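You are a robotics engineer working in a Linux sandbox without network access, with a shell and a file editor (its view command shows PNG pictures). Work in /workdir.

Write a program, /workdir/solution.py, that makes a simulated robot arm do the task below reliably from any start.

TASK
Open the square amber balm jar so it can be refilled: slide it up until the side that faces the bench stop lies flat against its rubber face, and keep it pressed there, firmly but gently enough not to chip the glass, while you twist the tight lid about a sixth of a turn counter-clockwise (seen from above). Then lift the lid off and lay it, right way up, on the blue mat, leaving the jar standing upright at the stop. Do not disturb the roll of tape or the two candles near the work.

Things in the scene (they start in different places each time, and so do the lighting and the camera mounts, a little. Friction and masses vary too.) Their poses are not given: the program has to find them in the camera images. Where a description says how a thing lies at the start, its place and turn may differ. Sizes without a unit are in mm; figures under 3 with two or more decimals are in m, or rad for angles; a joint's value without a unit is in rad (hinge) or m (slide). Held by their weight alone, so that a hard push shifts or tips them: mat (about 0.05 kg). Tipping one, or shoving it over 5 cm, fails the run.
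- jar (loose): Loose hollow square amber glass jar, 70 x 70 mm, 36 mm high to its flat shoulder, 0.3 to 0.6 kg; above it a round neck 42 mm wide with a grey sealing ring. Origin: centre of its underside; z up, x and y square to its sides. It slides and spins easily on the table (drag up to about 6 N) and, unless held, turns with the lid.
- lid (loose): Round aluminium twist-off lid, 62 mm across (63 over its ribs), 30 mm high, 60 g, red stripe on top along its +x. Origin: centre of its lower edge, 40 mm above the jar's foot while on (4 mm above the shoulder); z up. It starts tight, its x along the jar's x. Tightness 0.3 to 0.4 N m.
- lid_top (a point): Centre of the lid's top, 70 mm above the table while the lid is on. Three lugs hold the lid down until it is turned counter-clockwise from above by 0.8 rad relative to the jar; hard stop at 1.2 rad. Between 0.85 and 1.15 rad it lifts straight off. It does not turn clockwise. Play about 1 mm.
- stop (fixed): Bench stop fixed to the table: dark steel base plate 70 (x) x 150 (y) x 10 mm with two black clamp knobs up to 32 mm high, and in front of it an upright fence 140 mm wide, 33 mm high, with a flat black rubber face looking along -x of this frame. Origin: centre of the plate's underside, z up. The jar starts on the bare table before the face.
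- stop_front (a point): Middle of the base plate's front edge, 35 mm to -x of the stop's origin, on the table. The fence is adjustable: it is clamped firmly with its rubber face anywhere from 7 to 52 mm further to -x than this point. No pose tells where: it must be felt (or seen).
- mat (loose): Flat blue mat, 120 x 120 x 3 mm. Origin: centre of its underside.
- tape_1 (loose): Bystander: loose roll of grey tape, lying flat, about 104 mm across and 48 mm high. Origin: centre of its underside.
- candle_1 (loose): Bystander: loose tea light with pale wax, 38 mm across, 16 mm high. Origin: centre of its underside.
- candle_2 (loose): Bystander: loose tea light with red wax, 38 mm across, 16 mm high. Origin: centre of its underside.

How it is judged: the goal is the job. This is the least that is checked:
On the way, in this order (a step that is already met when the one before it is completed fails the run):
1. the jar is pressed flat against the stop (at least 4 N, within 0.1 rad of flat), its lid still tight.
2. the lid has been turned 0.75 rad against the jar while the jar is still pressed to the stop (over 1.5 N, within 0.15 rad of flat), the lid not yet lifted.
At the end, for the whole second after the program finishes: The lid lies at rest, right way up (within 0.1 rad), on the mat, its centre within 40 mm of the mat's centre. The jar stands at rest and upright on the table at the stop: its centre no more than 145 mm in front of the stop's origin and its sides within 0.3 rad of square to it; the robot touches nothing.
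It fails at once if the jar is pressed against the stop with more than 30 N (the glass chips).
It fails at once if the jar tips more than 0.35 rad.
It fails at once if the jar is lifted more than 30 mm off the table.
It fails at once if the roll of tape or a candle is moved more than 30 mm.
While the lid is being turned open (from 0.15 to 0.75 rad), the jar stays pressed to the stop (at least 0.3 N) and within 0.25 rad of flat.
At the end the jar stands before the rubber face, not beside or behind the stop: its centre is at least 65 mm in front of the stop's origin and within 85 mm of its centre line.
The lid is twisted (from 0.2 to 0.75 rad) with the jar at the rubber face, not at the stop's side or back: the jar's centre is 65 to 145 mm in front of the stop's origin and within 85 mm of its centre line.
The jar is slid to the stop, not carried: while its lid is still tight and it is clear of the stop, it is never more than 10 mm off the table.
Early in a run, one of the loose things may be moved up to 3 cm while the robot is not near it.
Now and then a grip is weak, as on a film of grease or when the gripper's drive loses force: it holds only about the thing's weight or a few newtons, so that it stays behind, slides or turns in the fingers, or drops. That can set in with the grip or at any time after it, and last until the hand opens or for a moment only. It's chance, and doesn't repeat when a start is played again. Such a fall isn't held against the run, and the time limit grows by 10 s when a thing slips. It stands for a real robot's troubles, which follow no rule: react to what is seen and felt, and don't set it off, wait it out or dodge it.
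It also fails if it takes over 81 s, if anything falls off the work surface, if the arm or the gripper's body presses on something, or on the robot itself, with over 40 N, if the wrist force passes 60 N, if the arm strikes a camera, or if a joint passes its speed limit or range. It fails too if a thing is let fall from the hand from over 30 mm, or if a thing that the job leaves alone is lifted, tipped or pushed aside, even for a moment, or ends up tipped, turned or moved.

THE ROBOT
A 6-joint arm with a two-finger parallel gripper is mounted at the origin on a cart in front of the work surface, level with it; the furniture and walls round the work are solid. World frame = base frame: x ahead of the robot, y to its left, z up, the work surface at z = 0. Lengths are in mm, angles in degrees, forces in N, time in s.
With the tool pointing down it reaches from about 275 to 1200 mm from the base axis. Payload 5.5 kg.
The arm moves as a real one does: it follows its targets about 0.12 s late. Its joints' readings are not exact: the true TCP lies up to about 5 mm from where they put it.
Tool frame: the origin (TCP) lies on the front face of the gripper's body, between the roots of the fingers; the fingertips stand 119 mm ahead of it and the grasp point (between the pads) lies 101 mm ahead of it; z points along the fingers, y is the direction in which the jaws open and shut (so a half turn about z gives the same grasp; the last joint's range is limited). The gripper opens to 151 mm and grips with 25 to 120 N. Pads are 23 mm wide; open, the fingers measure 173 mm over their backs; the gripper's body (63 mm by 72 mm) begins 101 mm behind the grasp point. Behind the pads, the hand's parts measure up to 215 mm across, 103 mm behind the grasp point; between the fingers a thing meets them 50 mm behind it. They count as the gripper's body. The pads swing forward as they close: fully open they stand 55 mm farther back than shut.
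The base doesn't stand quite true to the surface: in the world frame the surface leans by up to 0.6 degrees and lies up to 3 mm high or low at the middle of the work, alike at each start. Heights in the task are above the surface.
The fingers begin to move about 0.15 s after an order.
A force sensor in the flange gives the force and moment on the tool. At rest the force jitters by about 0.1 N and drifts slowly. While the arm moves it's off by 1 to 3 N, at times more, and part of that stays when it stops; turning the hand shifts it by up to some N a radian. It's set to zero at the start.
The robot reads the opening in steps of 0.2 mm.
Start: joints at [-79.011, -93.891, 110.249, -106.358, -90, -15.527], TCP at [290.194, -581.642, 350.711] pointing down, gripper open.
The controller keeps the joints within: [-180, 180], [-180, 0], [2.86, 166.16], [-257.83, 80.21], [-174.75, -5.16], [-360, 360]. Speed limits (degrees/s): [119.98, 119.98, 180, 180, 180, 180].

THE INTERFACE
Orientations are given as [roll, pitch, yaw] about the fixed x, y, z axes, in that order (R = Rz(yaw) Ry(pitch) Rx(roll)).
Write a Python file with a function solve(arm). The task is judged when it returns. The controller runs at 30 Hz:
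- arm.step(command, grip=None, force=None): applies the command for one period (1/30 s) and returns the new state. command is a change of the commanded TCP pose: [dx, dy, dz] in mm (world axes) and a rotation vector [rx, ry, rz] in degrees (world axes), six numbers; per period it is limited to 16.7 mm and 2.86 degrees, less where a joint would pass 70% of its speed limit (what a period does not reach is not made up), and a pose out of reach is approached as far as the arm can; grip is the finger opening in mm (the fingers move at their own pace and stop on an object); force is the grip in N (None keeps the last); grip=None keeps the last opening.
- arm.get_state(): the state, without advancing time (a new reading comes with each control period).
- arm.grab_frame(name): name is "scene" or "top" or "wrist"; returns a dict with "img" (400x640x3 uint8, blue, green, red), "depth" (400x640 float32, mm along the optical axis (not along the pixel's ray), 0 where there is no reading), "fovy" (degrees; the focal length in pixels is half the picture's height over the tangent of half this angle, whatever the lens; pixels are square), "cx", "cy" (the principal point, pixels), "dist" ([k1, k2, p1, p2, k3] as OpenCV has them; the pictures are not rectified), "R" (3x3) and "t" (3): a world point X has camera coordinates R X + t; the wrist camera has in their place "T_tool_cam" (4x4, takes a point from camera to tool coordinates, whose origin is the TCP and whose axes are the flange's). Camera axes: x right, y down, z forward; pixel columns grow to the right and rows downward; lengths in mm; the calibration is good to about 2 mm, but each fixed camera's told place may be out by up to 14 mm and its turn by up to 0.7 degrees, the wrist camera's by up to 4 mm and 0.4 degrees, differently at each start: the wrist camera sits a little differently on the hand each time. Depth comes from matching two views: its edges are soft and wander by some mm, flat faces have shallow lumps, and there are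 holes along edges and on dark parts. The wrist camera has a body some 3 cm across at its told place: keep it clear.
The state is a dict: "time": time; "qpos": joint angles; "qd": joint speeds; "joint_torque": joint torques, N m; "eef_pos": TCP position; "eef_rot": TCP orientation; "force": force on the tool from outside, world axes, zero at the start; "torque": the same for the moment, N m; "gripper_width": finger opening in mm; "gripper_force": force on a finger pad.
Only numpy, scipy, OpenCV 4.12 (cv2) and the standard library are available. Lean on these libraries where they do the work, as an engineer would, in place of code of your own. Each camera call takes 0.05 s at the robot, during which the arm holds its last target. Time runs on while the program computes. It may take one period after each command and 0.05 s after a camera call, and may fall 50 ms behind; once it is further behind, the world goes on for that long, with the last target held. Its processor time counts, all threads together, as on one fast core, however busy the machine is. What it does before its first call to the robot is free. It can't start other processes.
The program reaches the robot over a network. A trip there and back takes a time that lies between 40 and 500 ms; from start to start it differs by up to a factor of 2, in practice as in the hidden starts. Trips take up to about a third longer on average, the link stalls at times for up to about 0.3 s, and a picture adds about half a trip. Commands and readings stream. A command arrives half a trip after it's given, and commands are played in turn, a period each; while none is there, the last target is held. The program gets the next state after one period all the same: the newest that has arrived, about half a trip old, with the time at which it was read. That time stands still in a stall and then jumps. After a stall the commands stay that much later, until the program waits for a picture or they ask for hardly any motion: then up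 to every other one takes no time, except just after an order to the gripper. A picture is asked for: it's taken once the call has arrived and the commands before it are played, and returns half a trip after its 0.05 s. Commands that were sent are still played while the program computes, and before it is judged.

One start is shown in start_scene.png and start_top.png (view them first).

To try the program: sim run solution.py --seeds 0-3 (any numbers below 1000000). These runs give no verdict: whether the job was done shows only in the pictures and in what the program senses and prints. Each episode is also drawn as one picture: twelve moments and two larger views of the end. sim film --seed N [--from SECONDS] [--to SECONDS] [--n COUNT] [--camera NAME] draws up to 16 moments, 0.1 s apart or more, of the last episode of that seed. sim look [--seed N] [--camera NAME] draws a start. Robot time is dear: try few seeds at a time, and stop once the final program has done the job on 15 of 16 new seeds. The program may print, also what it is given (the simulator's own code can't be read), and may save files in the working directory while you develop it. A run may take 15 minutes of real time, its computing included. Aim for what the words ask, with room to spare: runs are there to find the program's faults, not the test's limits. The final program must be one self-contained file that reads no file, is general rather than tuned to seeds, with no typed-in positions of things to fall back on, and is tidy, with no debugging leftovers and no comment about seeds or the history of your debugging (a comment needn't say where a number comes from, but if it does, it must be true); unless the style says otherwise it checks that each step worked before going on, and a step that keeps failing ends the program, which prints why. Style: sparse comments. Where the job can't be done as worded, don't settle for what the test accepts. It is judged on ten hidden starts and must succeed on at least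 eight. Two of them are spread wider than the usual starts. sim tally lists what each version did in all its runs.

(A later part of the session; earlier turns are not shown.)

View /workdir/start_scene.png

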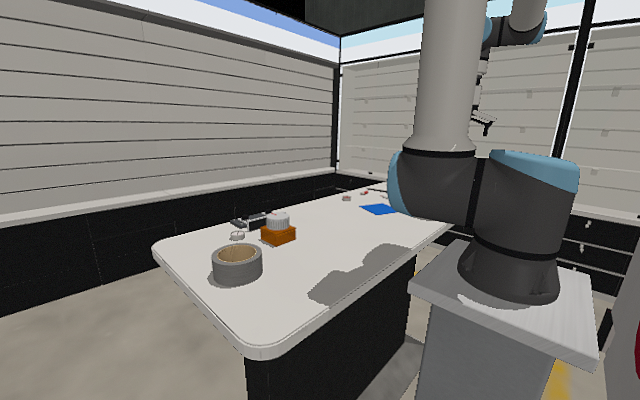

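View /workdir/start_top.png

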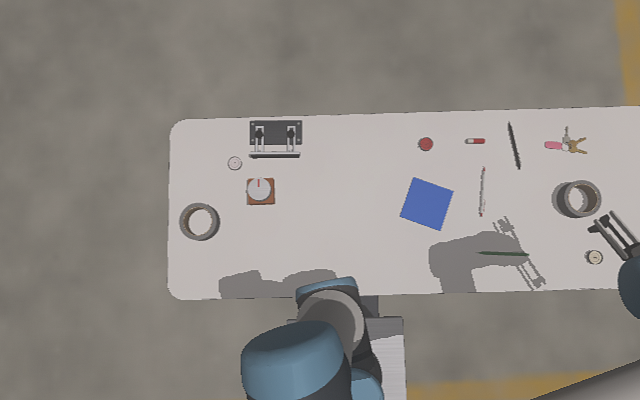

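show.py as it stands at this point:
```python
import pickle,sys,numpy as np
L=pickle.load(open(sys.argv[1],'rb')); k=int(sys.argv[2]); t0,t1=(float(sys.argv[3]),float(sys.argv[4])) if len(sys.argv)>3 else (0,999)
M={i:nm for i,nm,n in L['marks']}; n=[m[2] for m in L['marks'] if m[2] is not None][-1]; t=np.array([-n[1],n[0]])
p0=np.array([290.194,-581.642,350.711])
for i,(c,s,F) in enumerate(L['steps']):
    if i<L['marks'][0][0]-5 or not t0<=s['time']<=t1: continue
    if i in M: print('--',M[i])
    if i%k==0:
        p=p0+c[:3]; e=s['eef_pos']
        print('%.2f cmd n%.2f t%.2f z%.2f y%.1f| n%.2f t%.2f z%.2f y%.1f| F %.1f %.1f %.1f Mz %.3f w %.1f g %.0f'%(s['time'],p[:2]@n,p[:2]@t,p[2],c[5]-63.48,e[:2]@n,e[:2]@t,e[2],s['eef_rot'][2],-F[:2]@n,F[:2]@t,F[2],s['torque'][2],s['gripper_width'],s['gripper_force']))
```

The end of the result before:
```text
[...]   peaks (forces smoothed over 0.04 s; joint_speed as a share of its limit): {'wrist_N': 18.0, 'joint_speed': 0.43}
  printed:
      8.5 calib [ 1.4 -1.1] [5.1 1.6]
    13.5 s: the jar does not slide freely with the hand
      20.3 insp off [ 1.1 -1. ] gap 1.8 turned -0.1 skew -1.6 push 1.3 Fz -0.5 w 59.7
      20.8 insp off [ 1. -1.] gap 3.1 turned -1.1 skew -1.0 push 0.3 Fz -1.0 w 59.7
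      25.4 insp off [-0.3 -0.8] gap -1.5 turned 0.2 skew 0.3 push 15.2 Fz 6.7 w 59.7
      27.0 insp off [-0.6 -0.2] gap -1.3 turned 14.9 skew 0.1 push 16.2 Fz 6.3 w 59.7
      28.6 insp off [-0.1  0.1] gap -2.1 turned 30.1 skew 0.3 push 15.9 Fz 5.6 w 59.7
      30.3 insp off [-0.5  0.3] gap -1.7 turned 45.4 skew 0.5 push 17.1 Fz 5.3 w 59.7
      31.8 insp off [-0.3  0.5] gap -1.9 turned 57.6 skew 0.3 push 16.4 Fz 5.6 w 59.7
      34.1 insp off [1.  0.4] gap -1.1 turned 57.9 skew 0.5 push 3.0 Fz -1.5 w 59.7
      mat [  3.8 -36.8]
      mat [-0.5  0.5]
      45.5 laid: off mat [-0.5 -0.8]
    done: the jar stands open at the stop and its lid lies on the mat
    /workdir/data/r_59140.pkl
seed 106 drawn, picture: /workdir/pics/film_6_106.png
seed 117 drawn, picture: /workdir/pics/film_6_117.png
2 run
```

View /workdir/pics/film_6_117.png

```bash
cd /workdir; python3 show.py data/r_59140.pkl 2 11.8 14.2; python3 show.py data/r_59140.pkl 8 17 46
```

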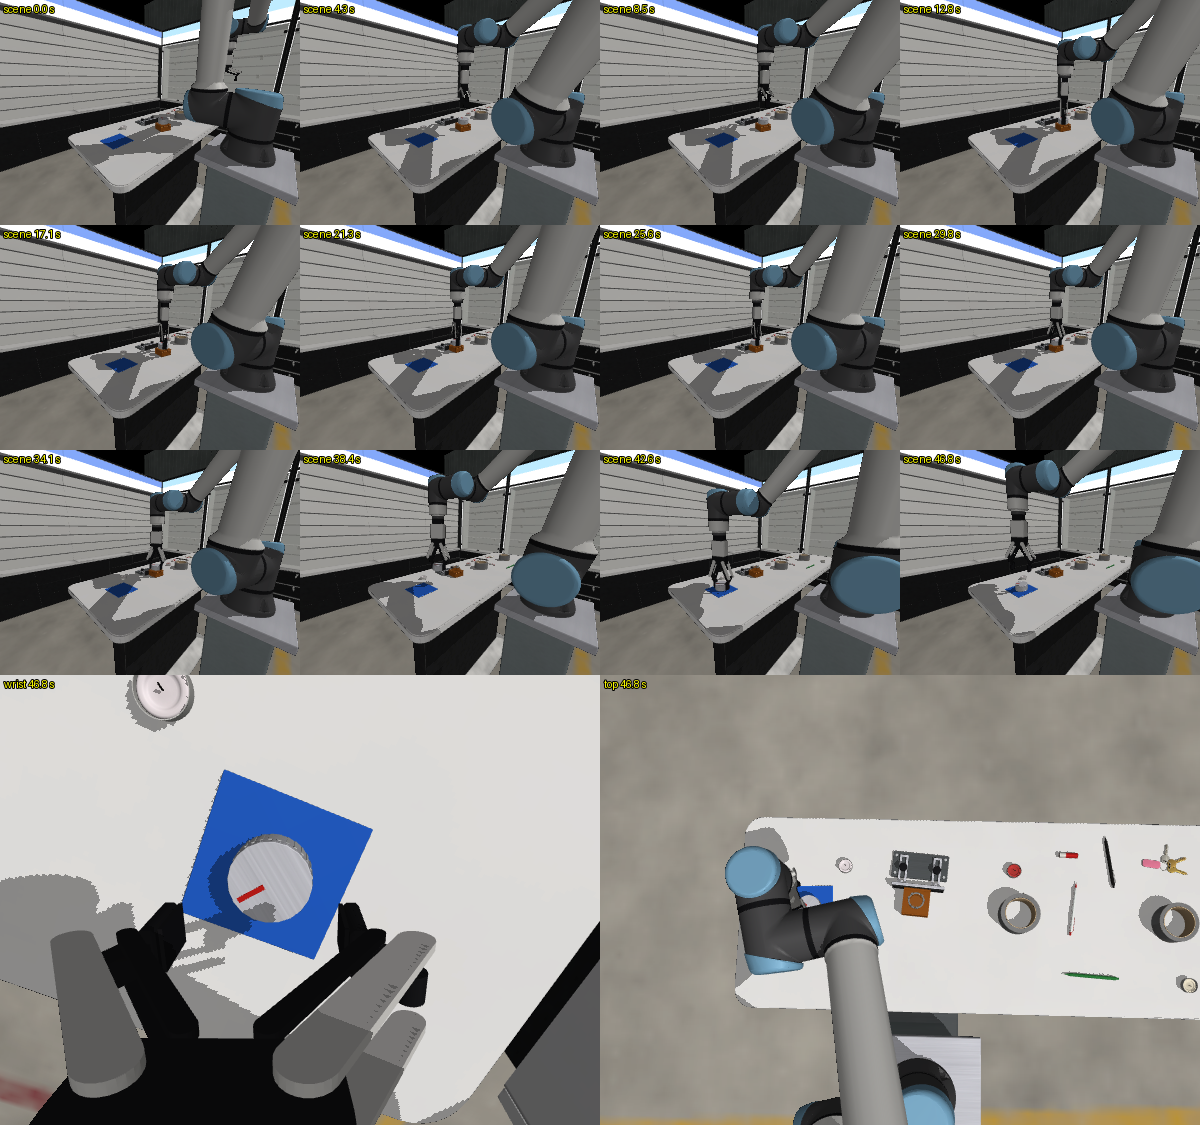

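```text
11.84 cmd n415.38 t67.39 z161.56 y-136.9| n415.49 t67.36 z177.32 y-136.9| F 4.2 2.2 0.5 Mz 0.056 w 85.9 g 0
11.91 cmd n415.38 t67.39 z157.65 y-136.9| n415.42 t67.38 z170.07 y-136.9| F 3.9 2.9 0.1 Mz 0.057 w 85.9 g 0
11.97 cmd n415.38 t67.39 z155.81 y-136.9| n415.38 t67.38 z163.98 y-136.9| F 3.9 3.0 -0.9 Mz 0.061 w 85.9 g 0
12.04 cmd n415.38 t67.39 z155.33 y-136.9| n415.25 t67.41 z159.52 y-136.9| F 4.4 3.3 -0.6 Mz 0.050 w 85.9 g 0
12.11 cmd n415.38 t67.39 z155.30 y-136.9| n415.21 t67.42 z156.96 y-136.9| F 4.5 3.0 -0.1 Mz 0.057 w 85.9 g 0
12.18 cmd n415.38 t67.39 z155.30 y-136.9| n415.24 t67.42 z155.84 y-136.9| F 4.5 2.9 0.0 Mz 0.055 w 85.9 g 0
12.24 cmd n415.38 t67.39 z155.30 y-136.9| n415.30 t67.40 z155.47 y-136.9| F 4.1 3.0 0.6 Mz 0.056 w 85.9 g 0
12.31 cmd n415.38 t67.39 z155.30 y-136.9| n415.34 t67.39 z155.34 y-136.9| F 4.6 2.9 0.6 Mz 0.057 w 85.9 g 0
12.38 cmd n415.38 t67.39 z155.30 y-136.9| n415.36 t67.39 z155.31 y-136.9| F 4.1 3.2 1.1 Mz 0.058 w 85.9 g 0
12.44 cmd n415.38 t67.39 z155.30 y-136.9| n415.37 t67.39 z155.30 y-136.9| F 4.0 3.4 0.6 Mz 0.050 w 85.9 g 0
12.51 cmd n415.38 t67.39 z155.30 y-136.9| n415.38 t67.38 z155.30 y-136.9| F -0.3 0.1 -0.1 Mz 0.061 w 85.9 g 0
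12.57 cmd n415.38 t67.39 z155.30 y-136.9| n415.38 t67.39 z155.30 y-136.9| F -0.2 -0.1 0.3 Mz 0.056 w 85.9 g 0
12.64 cmd n415.38 t67.39 z155.30 y-136.9| n415.38 t67.39 z155.30 y-136.9| F 0.1 -0.3 0.0 Mz 0.051 w 85.5 g 0
12.71 cmd n415.38 t67.39 z155.30 y-136.9| n415.38 t67.39 z155.30 y-136.9| F -0.3 -0.3 -0.2 Mz 0.055 w 75.7 g 0
12.78 cmd n415.38 t67.39 z155.30 y-136.9| n415.38 t67.39 z155.30 y-136.9| F 0.1 -0.3 -0.1 Mz 0.057 w 65.1 g 0
12.83 cmd n415.38 t67.39 z155.30 y-136.9| n415.66 t67.33 z155.63 y-136.9| F 5.7 1.6 17.7 Mz 0.049 w 59.7 g 72
12.91 cmd n415.38 t67.39 z155.30 y-136.9| n415.77 t67.29 z155.75 y-136.9| F 2.4 1.0 8.4 Mz 0.053 w 59.7 g 73
12.97 cmd n415.38 t67.39 z155.30 y-136.9| n415.76 t67.30 z155.76 y-136.9| F 2.1 0.6 8.1 Mz 0.057 w 59.7 g 73
-- slide
13.03 cmd n415.38 t67.39 z155.30 y-136.9| n415.67 t67.32 z155.62 y-136.9| F 2.3 0.4 2.4 Mz 0.030 w 59.5 g 64
13.11 cmd n415.38 t67.39 z155.30 y-136.9| n415.46 t67.37 z155.40 y-136.9| F -0.0 0.3 -0.9 Mz 0.053 w 61.4 g 8
13.18 cmd n415.38 t67.39 z155.29 y-136.9| n415.39 t67.39 z155.32 y-136.9| F -0.0 0.0 -0.4 Mz 0.052 w 61.6 g 2
13.24 cmd n415.38 t67.39 z155.29 y-136.9| n415.40 t67.38 z155.32 y-136.9| F -0.1 0.2 -0.3 Mz 0.053 w 61.8 g 2
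13.31 cmd n415.38 t67.39 z155.28 y-136.9| n415.39 t67.38 z155.31 y-136.9| F -0.2 0.3 -0.4 Mz 0.060 w 61.8 g 2
13.38 cmd n415.38 t67.39 z155.27 y-136.9| n415.39 t67.38 z155.30 y-136.9| F -0.2 0.1 -0.4 Mz 0.055 w 61.8 g 2
13.44 cmd n415.38 t67.39 z155.27 y-136.9| n415.40 t67.38 z155.30 y-136.9| F -0.3 0.4 -0.0 Mz 0.055 w 61.8 g 2
13.51 cmd n415.38 t67.39 z155.26 y-136.9| n415.40 t67.38 z155.29 y-136.9| F 0.2 0.2 0.0 Mz 0.058 w 61.8 g 2
-- let_go
13.57 cmd n415.38 t67.38 z155.26 y-136.9| n415.40 t67.38 z155.29 y-136.9| F -0.0 0.3 0.2 Mz 0.057 w 61.8 g 2
13.64 cmd n415.38 t67.38 z155.26 y-136.9| n415.40 t67.38 z155.28 y-136.9| F 0.2 0.6 0.3 Mz 0.051 w 61.8 g 2
13.71 cmd n415.38 t67.38 z155.26 y-136.9| n415.40 t67.37 z155.28 y-136.9| F -0.1 0.4 -0.1 Mz 0.053 w 61.8 g 2
13.78 cmd n415.38 t67.38 z155.26 y-136.9| n415.39 t67.38 z155.26 y-136.9| F 0.2 0.1 0.0 Mz 0.057 w 66.8 g 0
13.84 cmd n415.38 t67.38 z155.26 y-136.9| n415.38 t67.39 z155.25 y-136.9| F 0.3 0.4 -0.1 Mz 0.056 w 77.5 g 0
13.91 cmd n415.38 t67.38 z155.26 y-136.9| n415.38 t67.38 z155.26 y-136.9| F 0.2 0.3 0.1 Mz 0.060 w 85.7 g 0
13.97 cmd n415.38 t67.38 z155.66 y-136.9| n415.39 t67.39 z155.26 y-136.9| F 0.2 0.4 -0.3 Mz 0.055 w 85.9 g 0
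14.04 cmd n415.38 t67.38 z158.12 y-136.9| n415.37 t67.39 z155.30 y-136.9| F 0.2 0.3 -0.4 Mz 0.060 w 85.9 g 0
14.11 cmd n415.38 t67.38 z164.00 y-136.9| n415.29 t67.40 z155.88 y-136.9| F 0.6 0.3 -0.6 Mz 0.060 w 85.9 g 0
14.18 cmd n415.38 t67.38 z172.77 y-136.9| n415.20 t67.42 z158.16 y-136.9| F 0.4 0.1 -1.5 Mz 0.054 w 85.9 g 0
17.02 cmd n415.92 t66.88 z155.28 y-130.9| n415.92 t66.88 z155.28 y-130.9| F -0.2 0.3 0.2 Mz 0.046 w 85.9 g 0
17.29 cmd n415.92 t66.88 z155.28 y-130.9| n415.92 t66.88 z155.27 y-130.9| F -0.2 -0.1 -0.3 Mz 0.051 w 70.3 g 0
17.56 cmd n415.92 t66.88 z155.28 y-130.9| n416.26 t66.80 z155.68 y-130.9| F 2.1 0.5 7.4 Mz 0.055 w 59.7 g 73
-- slide
17.82 cmd n415.92 t66.88 z155.37 y-130.9| n416.25 t66.80 z155.70 y-130.9| F 1.6 0.4 6.6 Mz 0.060 w 59.7 g 73
18.09 cmd n415.93 t66.88 z155.44 y-130.9| n416.23 t66.80 z155.75 y-130.9| F 0.9 0.4 5.1 Mz 0.052 w 59.7 g 73
18.36 cmd n419.03 t66.28 z155.50 y-130.5| n416.67 t66.76 z155.73 y-130.8| F 2.3 0.7 6.1 Mz 0.052 w 59.7 g 73
18.62 cmd n429.76 t64.19 z155.55 y-129.3| n423.39 t65.43 z155.69 y-130.1| F 2.6 0.6 3.3 Mz 0.054 w 59.7 g 74
18.88 cmd n441.42 t61.92 z155.57 y-128.0| n434.34 t63.29 z155.63 y-128.8| F 1.6 0.4 2.2 Mz 0.057 w 59.7 g 74
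19.16 cmd n453.08 t59.65 z155.56 y-126.7| n446.29 t60.97 z155.56 y-127.4| F 1.7 0.2 0.4 Mz 0.055 w 59.7 g 74
19.42 cmd n464.73 t57.38 z155.53 y-125.3| n457.54 t58.79 z155.49 y-126.1| F 1.7 0.1 -0.4 Mz 0.053 w 59.7 g 74
19.69 cmd n476.39 t55.10 z155.49 y-124.0| n469.53 t56.45 z155.41 y-124.8| F 1.7 -0.1 -1.5 Mz 0.058 w 59.7 g 74
19.96 cmd n487.52 t52.94 z155.44 y-122.7| n481.16 t54.18 z155.37 y-123.4| F 1.7 -0.0 -1.0 Mz 0.056 w 59.7 g 74
20.23 cmd n491.66 t52.13 z155.41 y-122.2| n490.01 t52.45 z155.37 y-122.4| F 0.7 0.0 -0.5 Mz 0.049 w 59.7 g 74
-- inspect
20.49 cmd n491.69 t52.12 z155.40 y-122.2| n491.55 t52.16 z155.30 y-122.3| F 1.3 0.3 -0.9 Mz 0.051 w 59.7 g 74
-- inspect
20.88 cmd n490.48 t53.02 z155.37 y-123.9| n491.09 t52.51 z155.32 y-123.0| F 1.0 -0.5 -1.0 Mz 0.063 w 59.7 g 74
21.26 cmd n490.48 t53.02 z155.37 y-123.9| n490.47 t53.01 z155.35 y-123.9| F 0.6 -0.1 -1.2 Mz 0.058 w 59.7 g 74
-- ease
21.52 cmd n491.15 t53.01 z155.33 y-123.9| n490.69 t53.02 z155.28 y-123.9| F 1.1 -0.0 -0.8 Mz 0.062 w 59.7 g 74
21.79 cmd n491.81 t53.00 z155.30 y-123.9| n491.34 t53.02 z155.24 y-123.9| F 1.1 -0.0 -0.9 Mz 0.061 w 59.7 g 74
22.06 cmd n492.48 t53.00 z155.26 y-123.9| n492.01 t53.01 z155.21 y-123.9| F 0.9 -0.3 -0.9 Mz 0.057 w 59.7 g 74
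22.32 cmd n493.14 t52.99 z155.23 y-123.9| n492.68 t53.00 z155.19 y-123.9| F 1.5 0.0 -0.5 Mz 0.057 w 59.7 g 74
22.59 cmd n493.81 t52.99 z155.20 y-123.9| n493.35 t53.00 z155.17 y-123.9| F 1.2 -0.0 0.1 Mz 0.059 w 59.7 g 74
22.86 cmd n494.47 t53.00 z155.18 y-123.9| n494.03 t53.00 z155.15 y-123.9| F 1.4 0.1 0.2 Mz 0.041 w 59.7 g 74
23.12 cmd n495.03 t52.97 z155.19 y-123.9| n494.43 t52.93 z155.05 y-123.9| F 6.3 -1.2 4.6 Mz 0.136 w 59.7 g 75
23.39 cmd n495.38 t52.89 z155.28 y-123.9| n494.67 t52.87 z155.00 y-123.9| F 10.4 -2.1 8.1 Mz 0.177 w 59.7 g 75
23.66 cmd n495.60 t52.82 z155.40 y-123.9| n494.79 t52.83 z155.00 y-123.9| F 12.4 -1.8 9.1 Mz 0.180 w 59.7 g 75
23.93 cmd n495.77 t52.75 z155.52 y-123.9| n494.87 t52.79 z155.02 y-123.9| F 13.4 -1.4 8.9 Mz 0.180 w 59.7 g 75
24.19 cmd n495.91 t52.69 z155.63 y-123.9| n494.93 t52.75 z155.05 y-123.9| F 13.7 -1.6 8.4 Mz 0.177 w 59.7 g 75
24.46 cmd n496.05 t52.63 z155.73 y-123.9| n494.99 t52.72 z155.09 y-123.9| F 13.7 -1.2 7.5 Mz 0.175 w 59.7 g 75
24.73 cmd n496.17 t52.58 z155.82 y-123.9| n495.06 t52.69 z155.13 y-123.9| F 14.3 -1.1 7.0 Mz 0.161 w 59.7 g 75
24.99 cmd n496.28 t52.53 z155.91 y-123.9| n495.12 t52.67 z155.17 y-123.9| F 14.6 -0.9 6.9 Mz 0.152 w 59.7 g 75
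25.26 cmd n496.38 t52.50 z156.00 y-123.9| n495.18 t52.65 z155.21 y-123.9| F 14.6 -0.7 7.1 Mz 0.163 w 59.7 g 75
-- inspect
25.52 cmd n496.44 t52.49 z156.05 y-123.9| n495.24 t52.65 z155.27 y-123.9| F 14.7 -0.4 6.8 Mz 0.157 w 59.7 g 75
25.91 cmd n496.48 t52.48 z156.09 y-123.8| n495.25 t52.64 z155.28 y-123.9| F 15.0 -0.4 6.7 Mz 0.157 w 59.7 g 75
26.18 cmd n496.56 t52.47 z156.17 y-120.9| n495.33 t52.64 z155.35 y-123.0| F 15.2 -0.2 6.6 Mz -0.178 w 59.7 g 75
26.44 cmd n496.60 t52.52 z156.27 y-115.7| n495.29 t52.75 z155.38 y-118.7| F 16.2 1.3 7.6 Mz -0.265 w 59.7 g 76
26.70 cmd n496.64 t52.59 z156.36 y-110.8| n495.31 t52.82 z155.44 y-113.7| F 16.8 1.4 7.3 Mz -0.275 w 59.7 g 76
26.98 cmd n496.66 t52.64 z156.45 y-108.9| n495.33 t52.87 z155.52 y-109.6| F 16.0 1.3 7.0 Mz -0.268 w 59.7 g 76
-- inspect
27.24 cmd n496.67 t52.66 z156.47 y-108.9| n495.35 t52.90 z155.59 y-108.9| F 16.2 0.7 6.4 Mz -0.273 w 59.7 g 75
27.62 cmd n496.71 t52.68 z156.54 y-108.2| n495.37 t52.90 z155.62 y-108.8| F 16.0 0.8 6.1 Mz -0.271 w 59.7 g 75
27.89 cmd n496.76 t52.72 z156.61 y-104.0| n495.40 t52.92 z155.68 y-106.7| F 15.9 1.0 6.1 Mz -0.276 w 59.7 g 75
28.16 cmd n496.80 t52.75 z156.69 y-98.8| n495.43 t52.97 z155.74 y-101.8| F 16.0 0.7 6.5 Mz -0.272 w 59.7 g 75
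28.43 cmd n496.83 t52.79 z156.76 y-94.5| n495.44 t53.02 z155.78 y-96.7| F 15.8 1.0 6.5 Mz -0.287 w 59.7 g 75
-- inspect
28.69 cmd n496.86 t52.82 z156.82 y-93.9| n495.45 t53.05 z155.83 y-94.1| F 15.9 0.8 5.6 Mz -0.280 w 59.7 g 75
29.07 cmd n496.87 t52.83 z156.84 y-93.9| n495.46 t53.06 z155.86 y-93.9| F 16.0 0.7 5.5 Mz -0.282 w 59.7 g 75
29.33 cmd n496.91 t52.84 z156.90 y-92.0| n495.48 t53.07 z155.90 y-93.5| F 16.0 -0.0 5.6 Mz -0.293 w 59.7 g 75
29.60 cmd n496.95 t52.85 z156.97 y-87.0| n495.48 t53.08 z155.93 y-90.1| F 16.2 0.2 5.2 Mz -0.293 w 59.7 g 75
29.87 cmd n496.96 t52.87 z157.03 y-81.9| n495.46 t53.10 z155.96 y-85.0| F 17.0 0.2 5.9 Mz -0.294 w 59.7 g 76
30.14 cmd n496.94 t52.87 z157.10 y-79.0| n495.43 t53.11 z156.00 y-80.3| F 17.5 0.2 5.2 Mz -0.288 w 59.7 g 75
-- inspect
30.41 cmd n496.93 t52.87 z157.13 y-78.9| n495.47 t53.07 z156.11 y-78.9| F 16.9 -0.2 5.3 Mz -0.274 w 59.7 g 76
30.79 cmd n496.93 t52.87 z157.17 y-78.6| n495.47 t53.07 z156.13 y-78.9| F 16.9 -0.2 5.0 Mz -0.282 w 59.7 g 76
31.06 cmd n496.95 t52.87 z157.22 y-75.2| n495.48 t53.07 z156.18 y-77.6| F 16.3 -0.0 5.5 Mz -0.295 w 59.7 g 75
31.32 cmd n496.97 t52.84 z157.28 y-70.0| n495.48 t53.03 z156.23 y-73.0| F 17.4 -1.0 5.4 Mz -0.295 w 59.7 g 75
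31.58 cmd n496.98 t52.80 z157.35 y-66.5| n495.53 t52.95 z156.33 y-68.3| F 16.9 -1.1 5.5 Mz -0.291 w 59.7 g 75
-- inspect
31.86 cmd n497.00 t52.77 z157.39 y-66.3| n495.60 t52.87 z156.44 y-66.4| F 16.7 -1.8 6.4 Mz -0.283 w 59.7 g 76
-- ease
32.24 cmd n496.67 t52.74 z157.42 y-66.3| n495.59 t52.85 z156.47 y-66.3| F 16.1 -1.8 5.5 Mz -0.276 w 59.7 g 75
32.50 cmd n496.09 t52.67 z157.46 y-66.3| n495.36 t52.77 z156.70 y-66.3| F 11.6 -1.5 2.5 Mz -0.204 w 59.7 g 75
32.77 cmd n495.71 t52.61 z157.45 y-66.3| n495.16 t52.67 z156.91 y-66.3| F 7.4 -1.2 0.2 Mz -0.139 w 59.7 g 75
33.04 cmd n495.44 t52.56 z157.42 y-66.3| n495.01 t52.61 z156.99 y-66.3| F 5.1 -1.3 -0.9 Mz -0.103 w 59.7 g 75
33.31 cmd n495.25 t52.52 z157.37 y-66.3| n494.88 t52.58 z157.01 y-66.3| F 3.8 -0.8 -1.5 Mz -0.080 w 59.7 g 75
33.58 cmd n495.11 t52.50 z157.32 y-66.3| n494.78 t52.55 z157.01 y-66.3| F 3.1 -0.6 -1.9 Mz -0.066 w 59.7 g 75
33.84 cmd n494.98 t52.49 z157.26 y-66.3| n494.67 t52.53 z156.98 y-66.3| F 3.0 -0.2 -2.0 Mz -0.063 w 59.7 g 75
34.11 cmd n494.84 t52.48 z157.21 y-66.3| n494.54 t52.52 z156.92 y-66.3| F 3.1 -0.3 -1.8 Mz -0.058 w 59.7 g 75
-- inspect
34.49 cmd n494.84 t52.48 z157.21 y-66.3| n494.47 t52.52 z156.89 y-66.3| F 3.0 -0.3 -1.5 Mz -0.062 w 59.7 g 75
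34.76 cmd n494.84 t52.48 z159.41 y-66.3| n494.47 t52.52 z156.97 y-66.3| F 2.9 -0.1 -1.7 Mz -0.053 w 59.7 g 75
35.02 cmd n494.84 t52.48 z165.58 y-66.3| n494.44 t52.52 z158.34 y-66.3| F 2.5 -0.7 -1.8 Mz -0.055 w 59.7 g 75
35.29 cmd n494.84 t52.48 z169.12 y-66.3| n494.63 t52.53 z164.10 y-66.3| F 1.3 0.1 -1.9 Mz 0.006 w 59.5 g 75
35.55 cmd n494.84 t52.48 z169.21 y-66.3| n494.65 t52.53 z168.44 y-66.3| F 0.3 -0.0 -2.5 Mz 0.016 w 59.5 g 75
35.94 cmd n494.84 t52.48 z169.51 y-66.3| n494.50 t52.52 z168.92 y-66.3| F 2.6 -0.3 -1.5 Mz 0.008 w 59.5 g 75
36.21 cmd n494.84 t52.48 z176.75 y-66.3| n494.40 t52.52 z171.16 y-66.3| F 2.9 -0.3 -2.3 Mz 0.001 w 59.5 g 75
36.48 cmd n494.84 t52.48 z189.67 y-66.3| n494.78 t52.49 z182.14 y-66.3| F 0.4 0.0 -1.0 Mz 0.006 w 59.5 g 75
36.74 cmd n494.84 t52.48 z196.91 y-66.3| n494.87 t52.48 z193.76 y-66.3| F 0.9 0.2 -1.1 Mz 0.006 w 59.5 g 75
37.01 cmd n494.84 t52.48 z197.21 y-66.3| n494.85 t52.48 z197.10 y-66.3| F 0.2 -0.4 -1.3 Mz 0.005 w 59.5 g 75
-- lay_lid
37.39 cmd n494.35 t55.05 z197.21 y-66.3| n494.78 t52.64 z197.16 y-66.3| F 0.2 -0.3 -1.8 Mz 0.002 w 59.5 g 75
37.66 cmd n487.24 t91.84 z197.21 y-66.3| n492.21 t66.49 z197.18 y-66.3| F -0.1 -1.6 -0.7 Mz 0.003 w 59.5 g 75
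37.92 cmd n476.26 t148.68 z197.21 y-66.3| n483.13 t114.14 z197.17 y-66.3| F -0.1 -0.9 -2.0 Mz 0.009 w 59.5 g 75
38.19 cmd n465.24 t205.70 z197.21 y-66.3| n471.81 t172.76 z197.13 y-66.3| F -0.1 0.0 -1.5 Mz 0.001 w 59.5 g 75
38.45 cmd n454.23 t262.71 z197.21 y-66.3| n461.14 t227.96 z197.19 y-66.3| F 0.3 -0.3 -1.2 Mz 0.010 w 59.5 g 75
38.73 cmd n443.22 t319.72 z197.21 y-66.3| n449.79 t286.72 z197.21 y-66.3| F 1.3 -0.1 -1.0 Mz -0.002 w 59.5 g 75
38.99 cmd n432.31 t376.20 z197.21 y-66.3| n438.78 t343.71 z197.22 y-66.3| F -0.5 -1.1 -0.6 Mz 0.007 w 59.5 g 75
39.26 cmd n426.26 t407.52 z197.21 y-66.3| n428.99 t393.83 z197.21 y-66.3| F -0.5 1.8 -0.7 Mz 0.006 w 59.5 g 75
39.52 cmd n426.01 t408.80 z197.21 y-66.3| n426.04 t408.36 z197.14 y-66.3| F 0.4 0.2 -0.9 Mz 0.010 w 59.5 g 75
39.91 cmd n426.58 t407.18 z197.21 y-66.3| n426.03 t408.68 z197.16 y-66.3| F -0.2 0.1 -0.8 Mz 0.005 w 59.5 g 75
40.17 cmd n434.71 t384.03 z197.21 y-66.3| n429.08 t399.97 z197.16 y-66.3| F 1.2 1.2 -0.9 Mz 0.000 w 59.5 g 75
40.44 cmd n447.00 t349.07 z197.21 y-66.3| n440.06 t368.92 z197.17 y-66.3| F -0.2 -0.2 -0.7 Mz 0.003 w 59.5 g 75
40.71 cmd n452.68 t332.90 z197.21 y-66.3| n450.38 t339.46 z197.17 y-66.3| F 0.5 -0.1 -0.9 Mz 0.007 w 59.5 g 75
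40.98 cmd n452.80 t332.56 z196.02 y-66.3| n452.72 t332.70 z197.12 y-66.3| F 0.6 0.4 -1.0 Mz 0.007 w 59.5 g 75
41.24 cmd n452.80 t332.56 z178.98 y-66.3| n452.90 t332.61 z190.80 y-66.3| F 0.4 0.3 0.0 Mz 0.002 w 59.5 g 75
41.51 cmd n452.80 t332.56 z152.64 y-66.3| n452.83 t332.58 z167.81 y-66.3| F 0.4 0.1 -1.1 Mz 0.006 w 59.5 g 75
41.77 cmd n452.80 t332.56 z128.33 y-66.3| n452.79 t332.56 z141.56 y-66.3| F 0.8 0.7 -0.3 Mz 0.005 w 59.5 g 75
42.04 cmd n452.80 t332.56 z121.30 y-66.3| n452.62 t332.50 z123.56 y-66.3| F -0.0 -0.4 -1.1 Mz 0.001 w 59.5 g 75
42.31 cmd n452.80 t332.56 z121.28 y-66.3| n452.74 t332.54 z121.25 y-66.3| F 0.0 0.1 -1.0 Mz 0.002 w 59.5 g 75
42.58 cmd n452.80 t332.56 z120.95 y-66.3| n452.76 t332.55 z121.21 y-66.3| F -0.2 0.2 -0.0 Mz 0.004 w 59.5 g 75
42.84 cmd n452.80 t332.56 z120.28 y-66.3| n452.75 t332.55 z120.63 y-66.3| F -0.1 0.2 0.3 Mz 0.003 w 59.5 g 75
43.10 cmd n452.80 t332.56 z119.62 y-66.3| n452.75 t332.55 z119.98 y-66.3| F -0.2 0.2 0.3 Mz 0.002 w 59.5 g 75
43.37 cmd n452.80 t332.56 z118.95 y-66.3| n452.75 t332.55 z119.31 y-66.3| F 0.1 0.2 0.2 Mz 0.005 w 59.5 g 75
-- let_go
43.64 cmd n452.80 t332.56 z118.37 y-66.3| n452.82 t332.58 z118.72 y-66.3| F 1.1 0.0 3.9 Mz -0.000 w 59.5 g 75
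43.91 cmd n452.80 t332.56 z118.37 y-66.3| n452.81 t332.57 z118.40 y-66.3| F 0.5 0.4 0.5 Mz 0.008 w 75.3 g 0
44.17 cmd n452.80 t332.56 z121.43 y-66.3| n452.77 t332.56 z118.55 y-66.3| F 0.4 0.3 0.7 Mz 0.005 w 85.9 g 0
44.44 cmd n452.80 t332.56 z149.71 y-66.3| n452.63 t332.50 z130.76 y-66.3| F 0.0 0.4 -1.0 Mz 0.009 w 85.9 g 0
44.71 cmd n452.80 t332.56 z187.87 y-66.3| n452.88 t332.59 z165.94 y-66.3| F 0.9 0.2 -0.7 Mz 0.001 w 85.9 g 0
44.97 cmd n452.80 t332.56 z209.05 y-66.3| n453.01 t332.65 z199.22 y-66.3| F 0.3 -0.2 1.1 Mz 0.001 w 85.9 g 0
45.24 cmd n452.80 t332.56 z209.92 y-66.3| n452.88 t332.60 z209.72 y-66.3| F 0.4 0.2 0.7 Mz 0.009 w 85.9 g 0
```

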